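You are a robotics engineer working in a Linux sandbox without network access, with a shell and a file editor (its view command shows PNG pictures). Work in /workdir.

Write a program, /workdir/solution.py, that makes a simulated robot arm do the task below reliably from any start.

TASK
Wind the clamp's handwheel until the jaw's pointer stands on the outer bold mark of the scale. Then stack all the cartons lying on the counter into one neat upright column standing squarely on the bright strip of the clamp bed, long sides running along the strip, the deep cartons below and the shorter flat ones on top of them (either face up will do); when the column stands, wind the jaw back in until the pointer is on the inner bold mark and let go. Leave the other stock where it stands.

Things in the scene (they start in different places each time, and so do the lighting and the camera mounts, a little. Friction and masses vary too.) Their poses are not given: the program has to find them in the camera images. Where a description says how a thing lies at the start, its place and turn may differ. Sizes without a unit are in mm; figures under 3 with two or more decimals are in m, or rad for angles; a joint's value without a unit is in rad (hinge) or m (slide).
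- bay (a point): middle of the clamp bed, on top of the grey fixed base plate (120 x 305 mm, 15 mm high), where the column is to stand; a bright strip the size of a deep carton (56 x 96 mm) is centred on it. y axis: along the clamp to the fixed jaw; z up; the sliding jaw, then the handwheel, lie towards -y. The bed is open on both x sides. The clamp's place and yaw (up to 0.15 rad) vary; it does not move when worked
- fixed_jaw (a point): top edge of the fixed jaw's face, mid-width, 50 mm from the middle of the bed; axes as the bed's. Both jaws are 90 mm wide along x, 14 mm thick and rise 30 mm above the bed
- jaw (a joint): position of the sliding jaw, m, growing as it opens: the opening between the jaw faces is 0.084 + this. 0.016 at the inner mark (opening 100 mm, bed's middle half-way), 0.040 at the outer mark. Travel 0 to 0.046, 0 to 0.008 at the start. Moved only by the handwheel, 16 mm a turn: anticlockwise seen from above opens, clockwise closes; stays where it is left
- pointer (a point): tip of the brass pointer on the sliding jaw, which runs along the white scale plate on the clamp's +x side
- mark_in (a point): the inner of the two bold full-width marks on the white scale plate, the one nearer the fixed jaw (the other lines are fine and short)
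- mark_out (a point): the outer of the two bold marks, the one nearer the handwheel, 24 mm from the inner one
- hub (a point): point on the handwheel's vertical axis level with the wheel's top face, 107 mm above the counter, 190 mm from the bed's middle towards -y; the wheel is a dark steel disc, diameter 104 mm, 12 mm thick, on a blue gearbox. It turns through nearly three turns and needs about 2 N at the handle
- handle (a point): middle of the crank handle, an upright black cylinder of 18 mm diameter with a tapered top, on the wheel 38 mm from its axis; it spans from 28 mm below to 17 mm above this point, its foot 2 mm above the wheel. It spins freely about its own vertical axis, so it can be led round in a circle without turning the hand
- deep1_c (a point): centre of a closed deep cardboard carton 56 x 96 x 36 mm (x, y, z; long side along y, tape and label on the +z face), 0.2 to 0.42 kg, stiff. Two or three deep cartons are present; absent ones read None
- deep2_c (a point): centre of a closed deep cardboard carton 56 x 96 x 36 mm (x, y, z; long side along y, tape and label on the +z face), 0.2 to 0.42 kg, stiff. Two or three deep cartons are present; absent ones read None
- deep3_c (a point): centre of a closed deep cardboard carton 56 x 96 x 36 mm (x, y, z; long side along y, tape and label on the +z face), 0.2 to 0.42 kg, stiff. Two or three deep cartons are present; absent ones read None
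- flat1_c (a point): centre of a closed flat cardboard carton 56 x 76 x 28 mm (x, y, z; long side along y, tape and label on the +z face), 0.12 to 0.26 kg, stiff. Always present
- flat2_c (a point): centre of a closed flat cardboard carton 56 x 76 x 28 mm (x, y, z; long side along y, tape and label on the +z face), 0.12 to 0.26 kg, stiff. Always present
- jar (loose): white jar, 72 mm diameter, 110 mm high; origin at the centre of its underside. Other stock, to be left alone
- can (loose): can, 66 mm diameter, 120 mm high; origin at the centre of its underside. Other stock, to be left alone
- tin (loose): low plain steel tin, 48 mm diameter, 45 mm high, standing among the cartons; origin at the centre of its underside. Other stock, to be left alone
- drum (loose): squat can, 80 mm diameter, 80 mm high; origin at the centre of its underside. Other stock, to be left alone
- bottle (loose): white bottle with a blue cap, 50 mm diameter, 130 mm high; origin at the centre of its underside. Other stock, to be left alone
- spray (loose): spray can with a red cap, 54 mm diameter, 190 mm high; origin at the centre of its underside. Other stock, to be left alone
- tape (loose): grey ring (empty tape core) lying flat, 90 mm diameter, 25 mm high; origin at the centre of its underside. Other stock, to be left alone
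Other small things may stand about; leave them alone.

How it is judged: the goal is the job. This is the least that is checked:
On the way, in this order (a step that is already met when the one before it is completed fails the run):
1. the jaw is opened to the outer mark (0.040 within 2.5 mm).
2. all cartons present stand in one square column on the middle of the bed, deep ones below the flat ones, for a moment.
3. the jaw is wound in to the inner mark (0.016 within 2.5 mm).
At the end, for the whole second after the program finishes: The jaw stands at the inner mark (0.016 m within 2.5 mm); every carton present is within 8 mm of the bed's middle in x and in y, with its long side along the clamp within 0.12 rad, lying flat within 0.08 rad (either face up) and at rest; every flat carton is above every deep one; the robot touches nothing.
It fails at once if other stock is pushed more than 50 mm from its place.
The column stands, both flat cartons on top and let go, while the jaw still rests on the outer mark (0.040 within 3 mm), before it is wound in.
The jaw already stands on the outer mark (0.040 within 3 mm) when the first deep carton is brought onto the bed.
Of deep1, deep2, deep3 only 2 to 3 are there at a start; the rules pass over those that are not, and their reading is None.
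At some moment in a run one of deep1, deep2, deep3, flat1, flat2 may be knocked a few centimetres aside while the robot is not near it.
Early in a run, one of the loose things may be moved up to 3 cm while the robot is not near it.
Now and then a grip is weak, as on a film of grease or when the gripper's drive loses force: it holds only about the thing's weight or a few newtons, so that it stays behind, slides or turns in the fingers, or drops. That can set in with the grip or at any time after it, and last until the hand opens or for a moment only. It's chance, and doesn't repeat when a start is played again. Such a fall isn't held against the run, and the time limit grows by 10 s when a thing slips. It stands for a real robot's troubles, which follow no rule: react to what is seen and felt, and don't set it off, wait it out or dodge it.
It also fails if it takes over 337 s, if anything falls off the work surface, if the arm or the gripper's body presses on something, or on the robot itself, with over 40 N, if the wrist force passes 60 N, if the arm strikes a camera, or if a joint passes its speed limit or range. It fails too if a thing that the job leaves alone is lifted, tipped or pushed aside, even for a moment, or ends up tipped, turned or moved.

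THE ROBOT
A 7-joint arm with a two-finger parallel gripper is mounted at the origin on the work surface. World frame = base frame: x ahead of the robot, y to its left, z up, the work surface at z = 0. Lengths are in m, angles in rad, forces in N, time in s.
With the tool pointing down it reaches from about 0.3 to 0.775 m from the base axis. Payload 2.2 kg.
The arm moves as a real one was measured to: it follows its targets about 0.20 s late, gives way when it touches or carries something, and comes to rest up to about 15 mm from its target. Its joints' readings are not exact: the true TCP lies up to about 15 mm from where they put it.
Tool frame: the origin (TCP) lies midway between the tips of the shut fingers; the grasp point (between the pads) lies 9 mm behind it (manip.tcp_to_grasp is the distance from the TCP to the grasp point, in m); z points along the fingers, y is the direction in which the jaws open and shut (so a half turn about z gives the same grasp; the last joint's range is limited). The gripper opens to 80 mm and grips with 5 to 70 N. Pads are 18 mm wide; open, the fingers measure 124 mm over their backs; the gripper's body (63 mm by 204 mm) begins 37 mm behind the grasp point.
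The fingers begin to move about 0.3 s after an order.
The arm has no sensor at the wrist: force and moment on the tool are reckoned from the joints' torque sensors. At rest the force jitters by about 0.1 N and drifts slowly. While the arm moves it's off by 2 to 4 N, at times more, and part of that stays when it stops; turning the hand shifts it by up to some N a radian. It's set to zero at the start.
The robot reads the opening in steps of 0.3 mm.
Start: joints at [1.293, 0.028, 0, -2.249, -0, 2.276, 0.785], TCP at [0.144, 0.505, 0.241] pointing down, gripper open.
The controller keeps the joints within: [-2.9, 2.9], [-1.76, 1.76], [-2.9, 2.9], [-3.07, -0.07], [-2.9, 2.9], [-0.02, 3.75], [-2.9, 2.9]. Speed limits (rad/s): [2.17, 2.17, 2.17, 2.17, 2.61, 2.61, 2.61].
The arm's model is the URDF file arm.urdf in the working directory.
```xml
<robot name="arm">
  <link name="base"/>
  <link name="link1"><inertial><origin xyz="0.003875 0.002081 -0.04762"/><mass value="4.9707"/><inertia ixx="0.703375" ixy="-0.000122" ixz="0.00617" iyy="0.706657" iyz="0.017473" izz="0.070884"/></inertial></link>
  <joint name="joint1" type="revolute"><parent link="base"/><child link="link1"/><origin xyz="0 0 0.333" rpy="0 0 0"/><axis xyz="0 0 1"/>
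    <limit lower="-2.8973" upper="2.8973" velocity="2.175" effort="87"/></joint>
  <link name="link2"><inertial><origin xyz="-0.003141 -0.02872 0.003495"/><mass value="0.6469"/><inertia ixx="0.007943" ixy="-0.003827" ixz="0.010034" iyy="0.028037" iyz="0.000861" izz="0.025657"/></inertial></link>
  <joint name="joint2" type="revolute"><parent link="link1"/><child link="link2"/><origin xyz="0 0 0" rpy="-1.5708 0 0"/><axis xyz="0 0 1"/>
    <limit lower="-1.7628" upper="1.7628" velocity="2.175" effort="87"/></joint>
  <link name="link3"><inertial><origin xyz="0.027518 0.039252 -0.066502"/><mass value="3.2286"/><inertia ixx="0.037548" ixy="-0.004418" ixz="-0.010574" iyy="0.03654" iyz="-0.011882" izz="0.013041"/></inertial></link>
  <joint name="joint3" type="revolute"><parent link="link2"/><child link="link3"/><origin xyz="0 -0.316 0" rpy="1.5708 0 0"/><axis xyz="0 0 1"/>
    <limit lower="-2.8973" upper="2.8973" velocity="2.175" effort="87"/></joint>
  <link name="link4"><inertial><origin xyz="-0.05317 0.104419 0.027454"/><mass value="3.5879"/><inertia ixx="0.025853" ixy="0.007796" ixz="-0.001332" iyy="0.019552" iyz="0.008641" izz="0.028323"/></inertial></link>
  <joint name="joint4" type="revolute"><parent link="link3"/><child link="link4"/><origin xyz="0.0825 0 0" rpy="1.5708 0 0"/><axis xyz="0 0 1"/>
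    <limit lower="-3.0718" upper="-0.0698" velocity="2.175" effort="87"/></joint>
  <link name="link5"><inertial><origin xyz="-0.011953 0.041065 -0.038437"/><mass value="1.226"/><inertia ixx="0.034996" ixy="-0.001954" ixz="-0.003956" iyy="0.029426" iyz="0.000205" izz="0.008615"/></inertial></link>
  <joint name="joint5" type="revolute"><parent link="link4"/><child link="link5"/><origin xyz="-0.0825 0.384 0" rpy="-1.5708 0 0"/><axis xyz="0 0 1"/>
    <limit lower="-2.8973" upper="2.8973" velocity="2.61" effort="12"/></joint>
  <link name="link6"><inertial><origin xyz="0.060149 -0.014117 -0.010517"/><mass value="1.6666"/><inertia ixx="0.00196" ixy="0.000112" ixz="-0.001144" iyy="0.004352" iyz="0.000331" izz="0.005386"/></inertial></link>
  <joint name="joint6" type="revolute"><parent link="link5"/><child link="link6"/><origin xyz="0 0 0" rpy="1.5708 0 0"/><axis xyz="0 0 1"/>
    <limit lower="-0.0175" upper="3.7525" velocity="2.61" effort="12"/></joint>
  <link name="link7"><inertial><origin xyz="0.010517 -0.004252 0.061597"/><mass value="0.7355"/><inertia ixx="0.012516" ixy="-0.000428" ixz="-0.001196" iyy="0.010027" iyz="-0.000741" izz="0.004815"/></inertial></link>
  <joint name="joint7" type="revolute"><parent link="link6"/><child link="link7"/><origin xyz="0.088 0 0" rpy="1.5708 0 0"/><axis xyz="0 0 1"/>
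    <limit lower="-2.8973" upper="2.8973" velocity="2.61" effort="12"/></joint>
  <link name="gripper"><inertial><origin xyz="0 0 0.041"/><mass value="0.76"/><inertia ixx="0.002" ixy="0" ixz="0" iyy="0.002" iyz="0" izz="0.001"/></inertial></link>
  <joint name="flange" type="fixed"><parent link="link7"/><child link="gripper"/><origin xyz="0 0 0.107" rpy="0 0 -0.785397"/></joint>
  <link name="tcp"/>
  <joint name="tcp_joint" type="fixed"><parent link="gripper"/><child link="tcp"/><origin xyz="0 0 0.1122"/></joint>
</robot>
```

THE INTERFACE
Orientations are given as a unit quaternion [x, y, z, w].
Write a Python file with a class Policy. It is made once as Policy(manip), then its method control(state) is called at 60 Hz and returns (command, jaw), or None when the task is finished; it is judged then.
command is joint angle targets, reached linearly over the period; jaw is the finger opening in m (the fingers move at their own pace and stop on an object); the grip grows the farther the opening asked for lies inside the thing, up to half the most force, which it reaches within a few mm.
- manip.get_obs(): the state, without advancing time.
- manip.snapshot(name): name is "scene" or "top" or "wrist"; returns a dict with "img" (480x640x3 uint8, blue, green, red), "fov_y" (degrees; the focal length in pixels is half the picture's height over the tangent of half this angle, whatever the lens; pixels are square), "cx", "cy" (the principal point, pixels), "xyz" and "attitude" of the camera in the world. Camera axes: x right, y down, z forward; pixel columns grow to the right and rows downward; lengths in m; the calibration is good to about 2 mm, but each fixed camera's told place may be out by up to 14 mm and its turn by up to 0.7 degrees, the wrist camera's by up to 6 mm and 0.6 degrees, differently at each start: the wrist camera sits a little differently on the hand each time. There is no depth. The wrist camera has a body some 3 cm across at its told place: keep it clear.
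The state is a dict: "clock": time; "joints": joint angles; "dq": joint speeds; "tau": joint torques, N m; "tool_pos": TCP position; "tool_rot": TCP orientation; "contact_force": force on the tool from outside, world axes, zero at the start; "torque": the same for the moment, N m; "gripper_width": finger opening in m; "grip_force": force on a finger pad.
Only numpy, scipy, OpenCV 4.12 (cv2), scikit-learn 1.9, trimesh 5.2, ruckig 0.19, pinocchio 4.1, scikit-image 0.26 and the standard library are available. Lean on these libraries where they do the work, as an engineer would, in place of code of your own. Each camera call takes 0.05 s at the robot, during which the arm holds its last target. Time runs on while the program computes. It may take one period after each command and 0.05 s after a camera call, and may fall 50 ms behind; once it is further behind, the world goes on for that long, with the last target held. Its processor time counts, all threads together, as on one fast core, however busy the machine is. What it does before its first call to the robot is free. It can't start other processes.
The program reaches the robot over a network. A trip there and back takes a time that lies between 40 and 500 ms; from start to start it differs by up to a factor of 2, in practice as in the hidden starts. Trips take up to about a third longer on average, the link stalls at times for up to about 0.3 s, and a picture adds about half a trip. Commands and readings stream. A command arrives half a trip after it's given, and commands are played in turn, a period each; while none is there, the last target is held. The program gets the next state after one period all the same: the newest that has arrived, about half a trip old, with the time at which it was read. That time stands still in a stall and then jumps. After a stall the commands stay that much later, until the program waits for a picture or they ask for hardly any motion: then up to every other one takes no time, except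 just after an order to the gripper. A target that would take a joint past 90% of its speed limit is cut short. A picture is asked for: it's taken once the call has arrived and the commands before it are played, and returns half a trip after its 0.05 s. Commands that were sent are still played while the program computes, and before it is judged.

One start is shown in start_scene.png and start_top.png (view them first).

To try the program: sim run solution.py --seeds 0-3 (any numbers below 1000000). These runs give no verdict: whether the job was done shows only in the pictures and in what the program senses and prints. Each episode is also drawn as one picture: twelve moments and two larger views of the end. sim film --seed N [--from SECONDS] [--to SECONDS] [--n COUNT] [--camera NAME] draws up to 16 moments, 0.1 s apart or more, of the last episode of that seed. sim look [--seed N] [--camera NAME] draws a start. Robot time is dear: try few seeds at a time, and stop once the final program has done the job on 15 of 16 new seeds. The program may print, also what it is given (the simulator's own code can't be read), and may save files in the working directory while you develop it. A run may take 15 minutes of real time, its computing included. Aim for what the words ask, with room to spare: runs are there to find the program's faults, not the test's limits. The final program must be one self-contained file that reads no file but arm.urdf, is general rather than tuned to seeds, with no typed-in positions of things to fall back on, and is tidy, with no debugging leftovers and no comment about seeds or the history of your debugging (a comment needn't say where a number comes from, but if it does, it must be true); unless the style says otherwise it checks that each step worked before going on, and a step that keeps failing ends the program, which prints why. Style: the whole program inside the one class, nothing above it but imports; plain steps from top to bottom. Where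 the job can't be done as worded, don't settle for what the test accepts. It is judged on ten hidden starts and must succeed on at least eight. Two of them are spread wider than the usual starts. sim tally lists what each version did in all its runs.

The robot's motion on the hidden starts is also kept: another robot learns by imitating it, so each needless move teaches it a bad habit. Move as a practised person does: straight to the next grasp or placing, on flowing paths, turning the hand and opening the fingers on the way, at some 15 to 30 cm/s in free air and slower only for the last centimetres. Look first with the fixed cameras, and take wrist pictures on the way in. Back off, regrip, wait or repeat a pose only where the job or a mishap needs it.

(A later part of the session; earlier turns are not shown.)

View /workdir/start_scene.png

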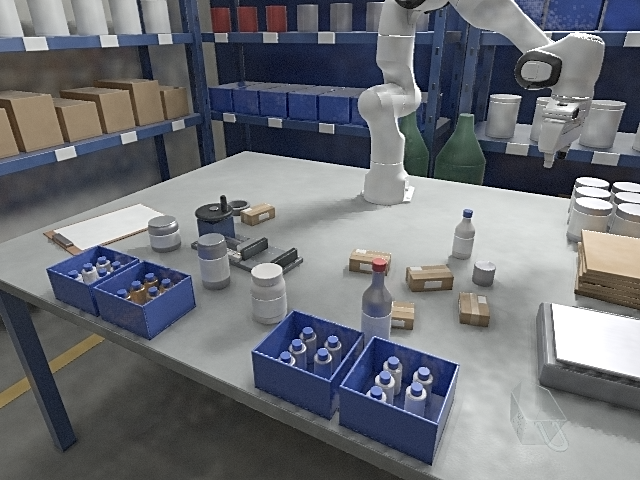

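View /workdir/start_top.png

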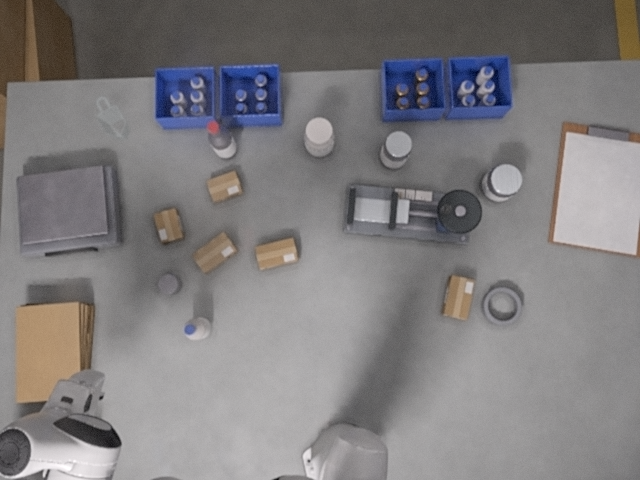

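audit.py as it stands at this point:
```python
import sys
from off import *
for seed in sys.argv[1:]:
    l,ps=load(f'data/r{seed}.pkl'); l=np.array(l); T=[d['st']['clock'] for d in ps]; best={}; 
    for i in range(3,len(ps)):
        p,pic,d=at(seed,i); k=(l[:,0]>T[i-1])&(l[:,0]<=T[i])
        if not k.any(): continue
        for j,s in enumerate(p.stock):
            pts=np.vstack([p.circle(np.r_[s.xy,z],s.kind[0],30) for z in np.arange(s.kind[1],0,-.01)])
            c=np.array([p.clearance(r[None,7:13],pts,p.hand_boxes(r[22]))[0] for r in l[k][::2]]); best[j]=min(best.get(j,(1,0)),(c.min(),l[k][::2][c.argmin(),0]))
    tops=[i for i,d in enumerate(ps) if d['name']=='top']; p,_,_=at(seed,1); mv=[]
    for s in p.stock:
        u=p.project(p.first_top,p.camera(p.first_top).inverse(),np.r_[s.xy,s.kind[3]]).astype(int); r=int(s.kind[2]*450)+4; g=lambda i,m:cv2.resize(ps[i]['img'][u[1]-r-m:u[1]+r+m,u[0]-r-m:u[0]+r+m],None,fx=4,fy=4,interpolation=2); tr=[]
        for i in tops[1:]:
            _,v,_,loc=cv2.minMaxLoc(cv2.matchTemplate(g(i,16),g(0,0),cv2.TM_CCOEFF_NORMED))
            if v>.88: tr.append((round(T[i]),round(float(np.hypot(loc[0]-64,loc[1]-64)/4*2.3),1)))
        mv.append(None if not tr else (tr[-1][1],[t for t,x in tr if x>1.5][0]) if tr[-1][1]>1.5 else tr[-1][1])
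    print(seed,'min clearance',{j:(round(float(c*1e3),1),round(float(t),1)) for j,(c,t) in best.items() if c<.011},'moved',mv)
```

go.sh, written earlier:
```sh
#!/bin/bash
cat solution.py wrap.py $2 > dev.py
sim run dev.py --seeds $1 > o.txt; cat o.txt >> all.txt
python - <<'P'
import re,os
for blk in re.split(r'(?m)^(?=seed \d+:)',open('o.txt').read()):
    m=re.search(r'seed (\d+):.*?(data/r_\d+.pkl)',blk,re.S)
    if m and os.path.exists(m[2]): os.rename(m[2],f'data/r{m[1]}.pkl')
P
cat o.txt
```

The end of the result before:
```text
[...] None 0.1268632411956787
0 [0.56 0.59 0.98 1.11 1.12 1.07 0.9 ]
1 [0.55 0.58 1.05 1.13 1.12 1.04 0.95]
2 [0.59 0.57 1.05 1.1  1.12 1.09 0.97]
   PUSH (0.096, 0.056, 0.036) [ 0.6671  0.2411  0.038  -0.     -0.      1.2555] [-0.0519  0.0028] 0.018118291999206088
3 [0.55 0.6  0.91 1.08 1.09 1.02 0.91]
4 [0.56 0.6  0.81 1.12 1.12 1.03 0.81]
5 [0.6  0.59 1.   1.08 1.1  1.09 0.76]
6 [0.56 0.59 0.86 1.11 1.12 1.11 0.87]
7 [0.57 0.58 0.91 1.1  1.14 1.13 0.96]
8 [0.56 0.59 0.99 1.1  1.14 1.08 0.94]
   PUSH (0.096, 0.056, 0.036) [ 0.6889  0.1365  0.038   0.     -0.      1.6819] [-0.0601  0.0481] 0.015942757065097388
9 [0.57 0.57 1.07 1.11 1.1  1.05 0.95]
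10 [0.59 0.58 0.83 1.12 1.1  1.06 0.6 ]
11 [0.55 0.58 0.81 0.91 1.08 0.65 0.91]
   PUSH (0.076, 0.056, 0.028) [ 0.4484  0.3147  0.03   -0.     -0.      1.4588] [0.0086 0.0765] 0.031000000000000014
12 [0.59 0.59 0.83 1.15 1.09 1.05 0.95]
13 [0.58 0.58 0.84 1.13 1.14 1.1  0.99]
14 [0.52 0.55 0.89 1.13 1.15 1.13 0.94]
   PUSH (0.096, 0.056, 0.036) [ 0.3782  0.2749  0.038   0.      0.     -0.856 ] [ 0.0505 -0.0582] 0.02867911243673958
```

```bash
cd /workdir; export OMP_NUM_THREADS=1; ./go.sh 0,1,11,22 hook1.py | grep -vE "pointer True|clamp#.* (0.9|1.0)|handle"; python audit.py 0 1 11 22
```

```text
seed 0: ran (128.94 s, 0.66 s of it while the program computed)
  peaks (forces smoothed over 0.04 s; joint_speed as a share of its limit): {'wrist_N': 17.8, 'joint_speed': 0.62}
  printed:
     15.3 carton#5 3 True 0.99 [-4.  -1.8  1.1] z 0.0191 [ 0. -0.  1.]
     17.3 plan 3 [ 0.495  0.398  0.018 -0.    -0.     1.364] shift 0.000 room 0.0283 0 1.4
     19.7 held#7 [0.86] [-0.7, -0.2, -1.9, 2.2, 1.7, 0.8]
     22.4 COLUMN#9 1 True (0.94, [0.9, 0.6, -0.1, 0.0, 0.0, -9.5])
     24.6 carton#10 2 True 1.0 [-1.4  2.7  0.3] z 0.0183 [ 0. -0.  1.]
     26.8 plan 2 [ 0.433 -0.27   0.011  0.    -0.     1.516] shift 0.000 room 0.0277 0 1.4
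     28.9 held#12 [1.0] [0.9, -0.3, -1.3, 0.8, 0.6, -0.5]
     31.4 COLUMN#14 2 True (1.0, [-0.4, 0.9, -0.8, 0.0, -0.0, 3.3])
     34.3 carton#15 0 True 0.96 [-2.2 -2.4 -0.5] z 0.0175 [-0.  0.  1.]
     36.5 plan 0 [ 0.374  0.46   0.011 -0.     0.     0.807] shift 0.000 room 0.0308 0 1.4
     39.3 held#17 [0.94] [0.2, -0.4, 0.5, -0.7, -2.2, -0.5]
     42.2 SABOTAGE (2, 0, 0.036, 0)
     43.9 carton#20 4 True 0.99 [-1.2 -0.9 -0.9] z 0.0131 [0. 0. 1.]
     46.2 plan 4 [ 0.599  0.226  0.014  0.    -0.     0.312] shift 0.000 room 0.0151 0 1.4
     48.9 held#22 [0.98] [-0.3, -0.5, 0.0, 0.3, 1.0, 0.1]
     48.9 COLUMN#22 3 False 
    The column is no longer square; its top carton has to come off.
     53.2 carton#24 0 True 0.69 [-98.9  16.4 -82.4] z 0.0226 [0. 0. 1.]
     56.4 slide 0 [ 0.547 -0.012  0.043  0.     0.    -0.144] [0.018 0.126 0.   ] room 0.0256 12.0
    A carton can't be gripped as it lies; shifting it with the fingertips.
     60.2 carton#25 0 True 0.96 [ 4.4 19.9 -5.6] z 0.0170 [-0.  0.  1.]
     63.8 plan 0 [ 0.566  0.108  0.01  -0.     0.     1.421] shift 0.000 room 0.0300 0 1.4
     65.1 held#27 [0.98] [0.4, -0.2, 0.8, 0.9, 9.1, 1.7]
     67.5 COLUMN#29 3 True (1.0, [0.4, 1.5, -0.5, 0.0, 0.0, 4.1])
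     69.0 carton#30 4 True 0.96 [ 0.4 -0.7 -0. ] z 0.0140 [-0.  0.  1.]
     70.9 plan 4 [ 0.486 -0.021  0.009 -0.     0.     1.39 ] shift 0.000 room 0.0267 0 1.4
     72.4 held#32 [1.0] [-0.3, -0.5, -1.0, 1.3, 10.5, 1.4]
     74.6 COLUMN#34 4 True (1.0, [-0.1, 0.7, -1.2, 0.0, 0.0, -4.0])
     76.9 carton#35 1 True 0.81 [-0.6 -1.9  0.3] z 0.0143 [0. 0. 1.]
     78.9 plan 1 [ 0.423  0.264  0.009 -0.    -0.     2.962] shift 0.000 room 0.0213 0 1.4
    A carton slipped out of the fingers.
     80.5 carton#37 1 True 0.95 [ -3.7  -3.3 -24.9] z 0.0156 [0.06 0.08 0.99]
     83.3 plan 1 [ 0.423  0.263  0.011  0.084 -0.064  2.95 ] shift 0.001 room 0.0127 0 1.4
     85.9 held#39 [0.85] [-1.5, -0.4, -2.3, -0.4, 53.3, 2.0]
     85.9 COLUMN#39 4 False 
    The column is no longer square; its top carton has to come off.
     91.0 carton#41 4 True 0.78 [-14.4   2.6   0.5] z 0.1375 [ 0. -0.  1.]
     93.2 plan 4 [ 0.631 -0.026  0.138  0.    -0.     1.426] shift 0.000 room 0.0155 0 1.4
     93.8 held#43 [0.76, 0.55, 0.54, 0.17, 0.61, 0.71, 0.18, 0.15, 0.24, 0.23, 0.1, 0.04, 0.18, 0.13] [1.1, 1.4, 2.2, -0.3, 17.1, 1.1]
     93.8 COLUMN#43 3 False 
    The column is no longer square; its top carton has to come off.
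     98.6 carton#45 0 True 0.98 [-16.5   2.6   0.3] z 0.1053 [0. 0. 1.]
    100.6 plan 0 [ 0.628 -0.026  0.104  0.    -0.     1.423] shift 0.000 room 0.0173 0 1.4
    101.2 held#47 [0.97] [0.1, -0.2, -0.6, 0.4, 9.1, 1.7]
    103.6 COLUMN#49 3 True (1.0, [-0.3, 0.3, -0.4, -0.0, 0.0, 4.6])
    105.0 carton#50 1 True 0.98 [-1.2 -0.2  0.4] z 0.0144 [-0.  0.  1.]
    107.0 plan 1 [ 0.48  -0.019  0.009 -0.     0.     1.413] shift 0.000 room 0.0333 0 1.4
    108.4 held#52 [1.0] [0.0, -0.5, -1.1, 0.7, 13.3, 1.7]
    110.7 COLUMN#54 4 True (1.0, [-0.1, 0.7, -0.9, 0.0, 0.0, -1.0])
    112.3 carton#55 4 True 0.9 [-3.5  0.6 -0. ] z 0.0140 [-0.  0.  1.]
    114.3 plan 4 [0.508 0.12  0.009 0.    0.    1.413] shift 0.000 room 0.0359 0 1.4
    115.8 held#57 [1.0] [0.3, -0.6, -0.8, 1.5, 15.4, 0.9]
    118.2 COLUMN#58 5 True (1.0, [0.5, 1.0, -1.3, 0.0, 0.0, -2.5])
    125.8 clamp#60 0.83 [0.3, 0.1, 0.1]
    Done: 5 cartons stacked, jaw at 16.0 mm.
    data/r_353230.pkl [-3.0, 2.4, 4.6, -15.6, 12.2, -5.3, 1.6, -3.0, -3.0, 0.9, 4.2, 3.0, 3.0]
seed 1: ran (86.1 s, 0.48 s of it while the program computed)
  peaks (forces smoothed over 0.04 s; joint_speed as a share of its limit): {'wrist_N': 10.73, 'joint_speed': 0.63}
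  printed:
     13.6 carton#5 0 True 0.92 [-1.9  0.8  0.9] z 0.0189 [-0. -0.  1.]
     15.5 plan 0 [ 0.367  0.251  0.018  0.     0.    -1.271] shift 0.000 room 0.0279 0 1.7
     18.5 held#7 [0.85] [-0.8, -0.1, -1.4, 0.4, -3.9, 2.5]
     21.1 COLUMN#9 1 True (0.97, [-0.0, 0.2, -0.0, 0.0, 0.0, -10.1])
     23.2 carton#10 3 True 0.98 [-0.2  2.4  0. ] z 0.0180 [-0. -0.  1.]
     25.2 plan 3 [ 0.503  0.316  0.017 -0.     0.     0.193] shift 0.000 room 0.0180 0 1.7
     27.3 held#12 [0.97] [-1.1, -0.1, -1.3, -1.5, -20.0, -5.4]
     30.6 SABOTAGE (1, 0.03, 0.012, 0.3)
     32.8 carton#15 2 True 0.96 [0.2 2.7 1. ] z 0.0190 [ 0. -0.  1.]
     34.8 plan 2 [ 0.471  0.471  0.012  0.    -0.     2.577] shift 0.000 room 0.0500 0 1.7
     36.9 held#17 [0.89] [-0.1, -0.2, -1.0, 1.4, 0.1, 2.6]
     36.9 COLUMN#17 2 False 
    The column is no longer square; its top carton has to come off.
     42.6 carton#19 3 True 0.9 [-19.1  27.1  -0.9] z 0.0681 [-0.  0.  1.]
     45.1 plan 3 [ 0.413  0.091  0.067 -0.     0.     2.007] shift 0.000 room 0.0161 0 1.7
     45.9 held#21 [0.97] [-0.5, -0.4, -0.5, -1.0, 0.6, -2.0]
     48.3 COLUMN#23 2 True (1.0, [0.6, 2.2, -1.3, 0.0, 0.0, -7.5])
     50.2 carton#24 2 True 0.92 [-1.6  1.   0.7] z 0.0187 [-0.  0.  1.]
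     52.3 plan 2 [0.453 0.364 0.012 0.    0.    1.709] shift 0.000 room 0.0345 0 1.7
     53.9 held#26 [1.0] [0.8, -0.3, -1.1, 0.3, -3.6, 3.7]
     56.4 COLUMN#28 3 True (0.95, [0.8, 0.4, -0.9, 0.0, 0.0, -6.5])
     59.2 carton#29 1 True 0.97 [-1.4 -0.2  0.9] z 0.0149 [0. 0. 1.]
     61.3 plan 1 [ 0.374 -0.466  0.01   0.    -0.     0.998] shift 0.000 room 0.0500 0 1.7
     63.9 held#31 [1.0] [-0.4, -0.2, -1.2, -0.1, 5.8, 2.4]
     66.6 COLUMN#33 4 True (1.0, [-0.4, -0.2, -1.1, 0.0, 0.0, -4.2])
     68.1 carton#34 4 True 0.75 [-0.4 -0.1  1.6] z 0.0156 [0. 0. 1.]
     70.4 plan 4 [0.551 0.148 0.011 0.    0.18  1.511] shift 0.016 room 0.0140 0 1.7
     72.5 held#36 [1.0] [-0.2, 0.1, -1.1, -0.0, 4.7, -0.2]
     75.1 COLUMN#37 5 True (1.0, [-0.4, 0.8, -1.5, 0.0, 0.0, -9.8])
    Done: 5 cartons stacked, jaw at 16.1 mm.
    data/r_325830.pkl [5.7, 7.7, 3.8, -7.0, 14.1, -5.5, -1.0, 3.5, -2.2, 0.3, 3.5, -1.0, 2.5]
seed 11: ran (100.97 s, 1.13 s of it while the program computed)
  peaks (forces smoothed over 0.04 s; joint_speed as a share of its limit): {'wrist_N': 14.81, 'joint_speed': 0.59}
  printed:
     13.8 carton#5 3 True 0.9 [-2.  -1.1 -0.3] z 0.0177 [-0. -0.  1.]
     16.1 plan 3 [ 0.467 -0.3    0.017  0.     0.    -0.08 ] shift 0.006 room 0.0134 0 1.4
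     18.4 held#7 [0.94] [-1.2, 0.2, 1.0, -1.0, 3.3, 3.2]
     21.8 SABOTAGE (0, -0.012, 0.02, 0.1)
     24.1 carton#10 1 True 0.99 [-1.9  5.9 -0.3] z 0.0177 [0. 0. 1.]
     26.3 plan 1 [ 0.347  0.427  0.011  0.    -0.     0.198] shift 0.000 room 0.0287 0 1.4
     28.5 held#12 [0.94] [-1.7, 0.2, 0.8, -1.9, -1.1, 1.9]
     28.5 COLUMN#12 1 False 
    The column is no longer square; its top carton has to come off.
     34.8 carton#14 3 True 0.83 [-23.1 -11.2   1.3] z 0.0343 [ 0. -0.  1.]
     37.4 plan 3 [ 0.431  0.047  0.033  0.    -0.     1.534] shift 0.000 room 0.0183 0 1.4
     38.1 held#16 [0.92] [1.0, 0.1, -1.6, 0.9, -0.6, 7.4]
     40.8 COLUMN#18 1 True (1.0, [-0.3, -0.4, 0.3, -0.0, 0.0, 6.1])
     43.1 carton#19 1 True 0.95 [-1.3  2.2  0.6] z 0.0186 [-0.  0.  1.]
     45.2 plan 1 [ 0.434  0.446  0.012 -0.     0.     1.424] shift 0.000 room 0.0680 0 1.4
     47.4 held#21 [1.0] [-0.5, -0.0, 0.2, -1.2, 1.3, 3.6]
     50.6 COLUMN#23 2 True (1.0, [0.0, 2.5, -0.3, 0.0, 0.0, -0.8])
     52.8 carton#24 4 True 0.95 [1.  2.2 2. ] z 0.0200 [ 0. -0.  1.]
     55.4 slide 4 [ 0.683  0.143  0.044 -0.    -0.4    0.214] [-0.05   0.016  0.   ] room 0.0230 12.0
    A carton can't be gripped as it lies; shifting it with the fingertips.
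     58.6 carton#25 4 True 0.98 [-2.9  2.4 -0.2] z 0.0199 [-0.  0.  1.]
     62.2 plan 4 [ 0.641  0.159  0.013 -0.     0.     1.788] shift 0.000 room 0.0351 0 1.4
     63.6 held#27 [1.0] [-0.6, 0.1, -0.9, -0.4, 3.1, 2.3]
     66.1 COLUMN#29 3 True (1.0, [-0.1, -0.1, -0.2, -0.0, -0.0, 2.1])
     68.1 carton#30 0 True 0.8 [-1.   2.8 -0.1] z 0.0139 [0. 0. 1.]
     70.2 plan 0 [ 0.382  0.318  0.009 -0.    -0.     2.747] shift 0.000 room 0.0249 0 1.4
     72.1 held#32 [1.0] [-0.5, 0.1, -0.3, -0.1, 7.1, 4.1]
     74.4 COLUMN#34 4 True (1.0, [-0.1, 1.6, -0.7, 0.0, -0.0, 6.5])
     76.4 carton#35 2 True 0.75 [ 0.3  2.2 -0.8] z 0.0132 [-0. -0.  1.]
     79.0 slide 2 [ 0.468  0.32   0.029 -0.    -0.     1.446] [0.006 0.052 0.   ] room 0.0302 12.0
    A carton can't be gripped as it lies; shifting it with the fingertips.
     81.9 carton#36 2 True 0.68 [0.3 4.2 3.9] z 0.0171 [-0.01  0.09  1.  ]
     85.8 plan 2 [0.473 0.365 0.012 0.095 0.012 3.042] shift 0.000 room 0.0295 0 1.4
     87.9 held#38 [0.75, 0.78, 0.78, 0.76, 0.54, 0.66, 0.43, 0.28, 0.4, 0.31, 0.36, 0.25, 0.25, 0.29] [-2.2, 0.2, -1.6, -0.6, 12.2, -0.0]
     90.2 COLUMN#39 5 True (1.0, [0.5, -0.4, -1.0, 0.0, -0.0, 3.2])
    Done: 5 cartons stacked, jaw at 15.9 mm.
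    data/r_332582.pkl [7.0, 6.3, 0.7, -4.6, 19.6, -11.9, -1.4, -2.1, -3.5, -2.6, 3.3, -3.3, -6.5]
seed 22: ran (112.42 s, 2.88 s of it while the program computed)
  peaks (forces smoothed over 0.04 s; joint_speed as a share of its limit): {'wrist_N': 11.45, 'joint_speed': 0.58}
  printed:
     15.1 carton#5 2 True 0.93 [-0.7 -2.4  1.6] z 0.0196 [ 0. -0.  1.]
     17.4 plan 2 [ 0.632  0.168  0.019  0.     0.    -0.058] shift 0.000 room 0.0156 0 1.6
     20.4 held#7 [0.87] [-0.4, -0.0, -2.0, 0.1, -14.6, 0.2]
     23.2 COLUMN#9 1 True (1.0, [-0.4, 0.1, -0.2, -0.0, -0.0, 2.0])
     25.8 carton#10 0 True 0.85 [ 1.1 -4.6 -0.6] z 0.0174 [0. 0. 1.]
     27.8 plan 0 [ 0.488  0.409  0.01  -0.    -0.     0.336] shift 0.000 room 0.0286 0 1.6
     30.1 held#12 [1.0] [-0.7, -0.1, -0.1, 0.8, -4.2, 0.6]
     33.0 COLUMN#14 2 True (1.0, [0.8, 0.8, -1.2, 0.0, 0.0, -2.6])
     35.0 carton#15 1 True 1.0 [ 2.2  0.2 -0.2] z 0.0138 [ 0. -0.  1.]
     37.1 plan 1 [ 0.512  0.27   0.009  0.    -0.     3.071] shift 0.000 room 0.0340 0 1.6
     38.9 held#17 [1.0] [-0.4, -0.2, -0.6, 1.4, -6.8, -1.0]
     41.4 COLUMN#19 3 True (1.0, [0.1, 0.6, -0.7, 0.0, 0.0, -1.6])
     43.6 carton#20 3 True 0.99 [1.2 0.8 0.7] z 0.0147 [0. 0. 1.]
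     45.8 plan 3 [0.651 0.274 0.01  0.    0.18  3.305] shift 0.000 room 0.0343 0 1.6
     47.7 held#22 [0.75, 0.78, 0.75, 0.74, 0.76, 0.78, 0.52, 0.66, 0.54, 0.44, 0.63, 0.63, 0.15, 0.29] [1.0, 1.0, 1.8, 0.9, 10.8, -1.0]
     50.8 SABOTAGE (3, 0, -0.036, 0)
     58.6 clamp#25 0.86 [-0.0, -0.1, -0.0]
     60.3 COLUMN#26 4 False 
     61.6 COLUMN#27 4 False (0.1, [-0.0, 0.3, -0.3, -0.0, -0.0, 93.2])
    The column is no longer square; its top carton has to come off.
     68.9 pointer False 40.00 -> 40.00
     72.7 carton#32 3 True 0.78 [ 85.2  23.5 -48.9] z 0.0801 [-0.84 -0.18  0.52]
     75.1 slide 3 [ 0.607 -0.039  0.114 -0.    -0.     0.922] [-0.078  0.1    0.   ] room 0.0138 12.0
    A carton can't be gripped as it lies; shifting it with the fingertips.
     78.8 carton#33 3 True 0.93 [ 80.3 -97.8 -65.3] z 0.0147 [ 0. -0.  1.]
    The column is in the way of a fallen carton; its top carton has to come off.
     80.6 COLUMN#34 3 True (0.93, [0.5, 1.2, -0.3, 0.0, 0.0, -6.3])
     82.3 carton#35 3 True 0.93 [ 1.7 -0.2  3. ] z 0.0178 [ 0.09 -0.05  0.99]
     86.1 slide 3 [ 0.643 -0.04   0.04   0.    -0.4    0.195] [0.051 0.01  0.   ] room 0.0016 12.0
    A carton can't be gripped as it lies; shifting it with the fingertips.
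     90.1 carton#36 3 True 1.0 [-8.7 -5.  -2.4] z 0.0154 [ 0. -0.  1.]
     94.6 plan 3 [ 0.685 -0.06   0.01   0.     0.    -2.079] shift 0.006 room 0.0086 0 1.6
     99.0 held#38 [1.0] [-2.2, -0.0, -1.9, 1.1, -19.3, 1.0]
    101.7 COLUMN#39 4 True (1.0, [-0.4, 0.2, -0.8, 0.0, 0.0, -0.9])
    109.2 clamp#41 0.87 [0.0, -0.0, 0.0]
    Done: 4 cartons stacked, jaw at 16.3 mm.
    data/r_329130.pkl [-2.6, 8.9, 2.8, -4.4, 16.5, -5.0, -0.5, -0.9, -1.9, -1.5, -2.6, -3.0, 2.6]
seed 0 drawn, picture: /workdir/pics/film_28_0.png
seed 1 drawn, picture: /workdir/pics/film_28_1.png
seed 11 drawn, picture: /workdir/pics/film_28_11.png
seed 22 drawn, picture: /workdir/pics/film_28_22.png
4 run
0 min clearance {} moved [0.0, 0.6, 0.0, 0.0, 0.0, 0.0, 0.0]
1 min clearance {} moved [0.0, None, 0.0, 0.0, 0.0, 0.0, 0.0]
11 min clearance {} moved [0.6, 0.0, 0.0, 0.0, 0.8, 0.0, 0.0]
22 min clearance {4: (7.4, 93.5), 5: (-0.7, 87.5)} moved [0.0, 0.0, 0.0, 0.0, 0.0, 0.0, 0.0]
```

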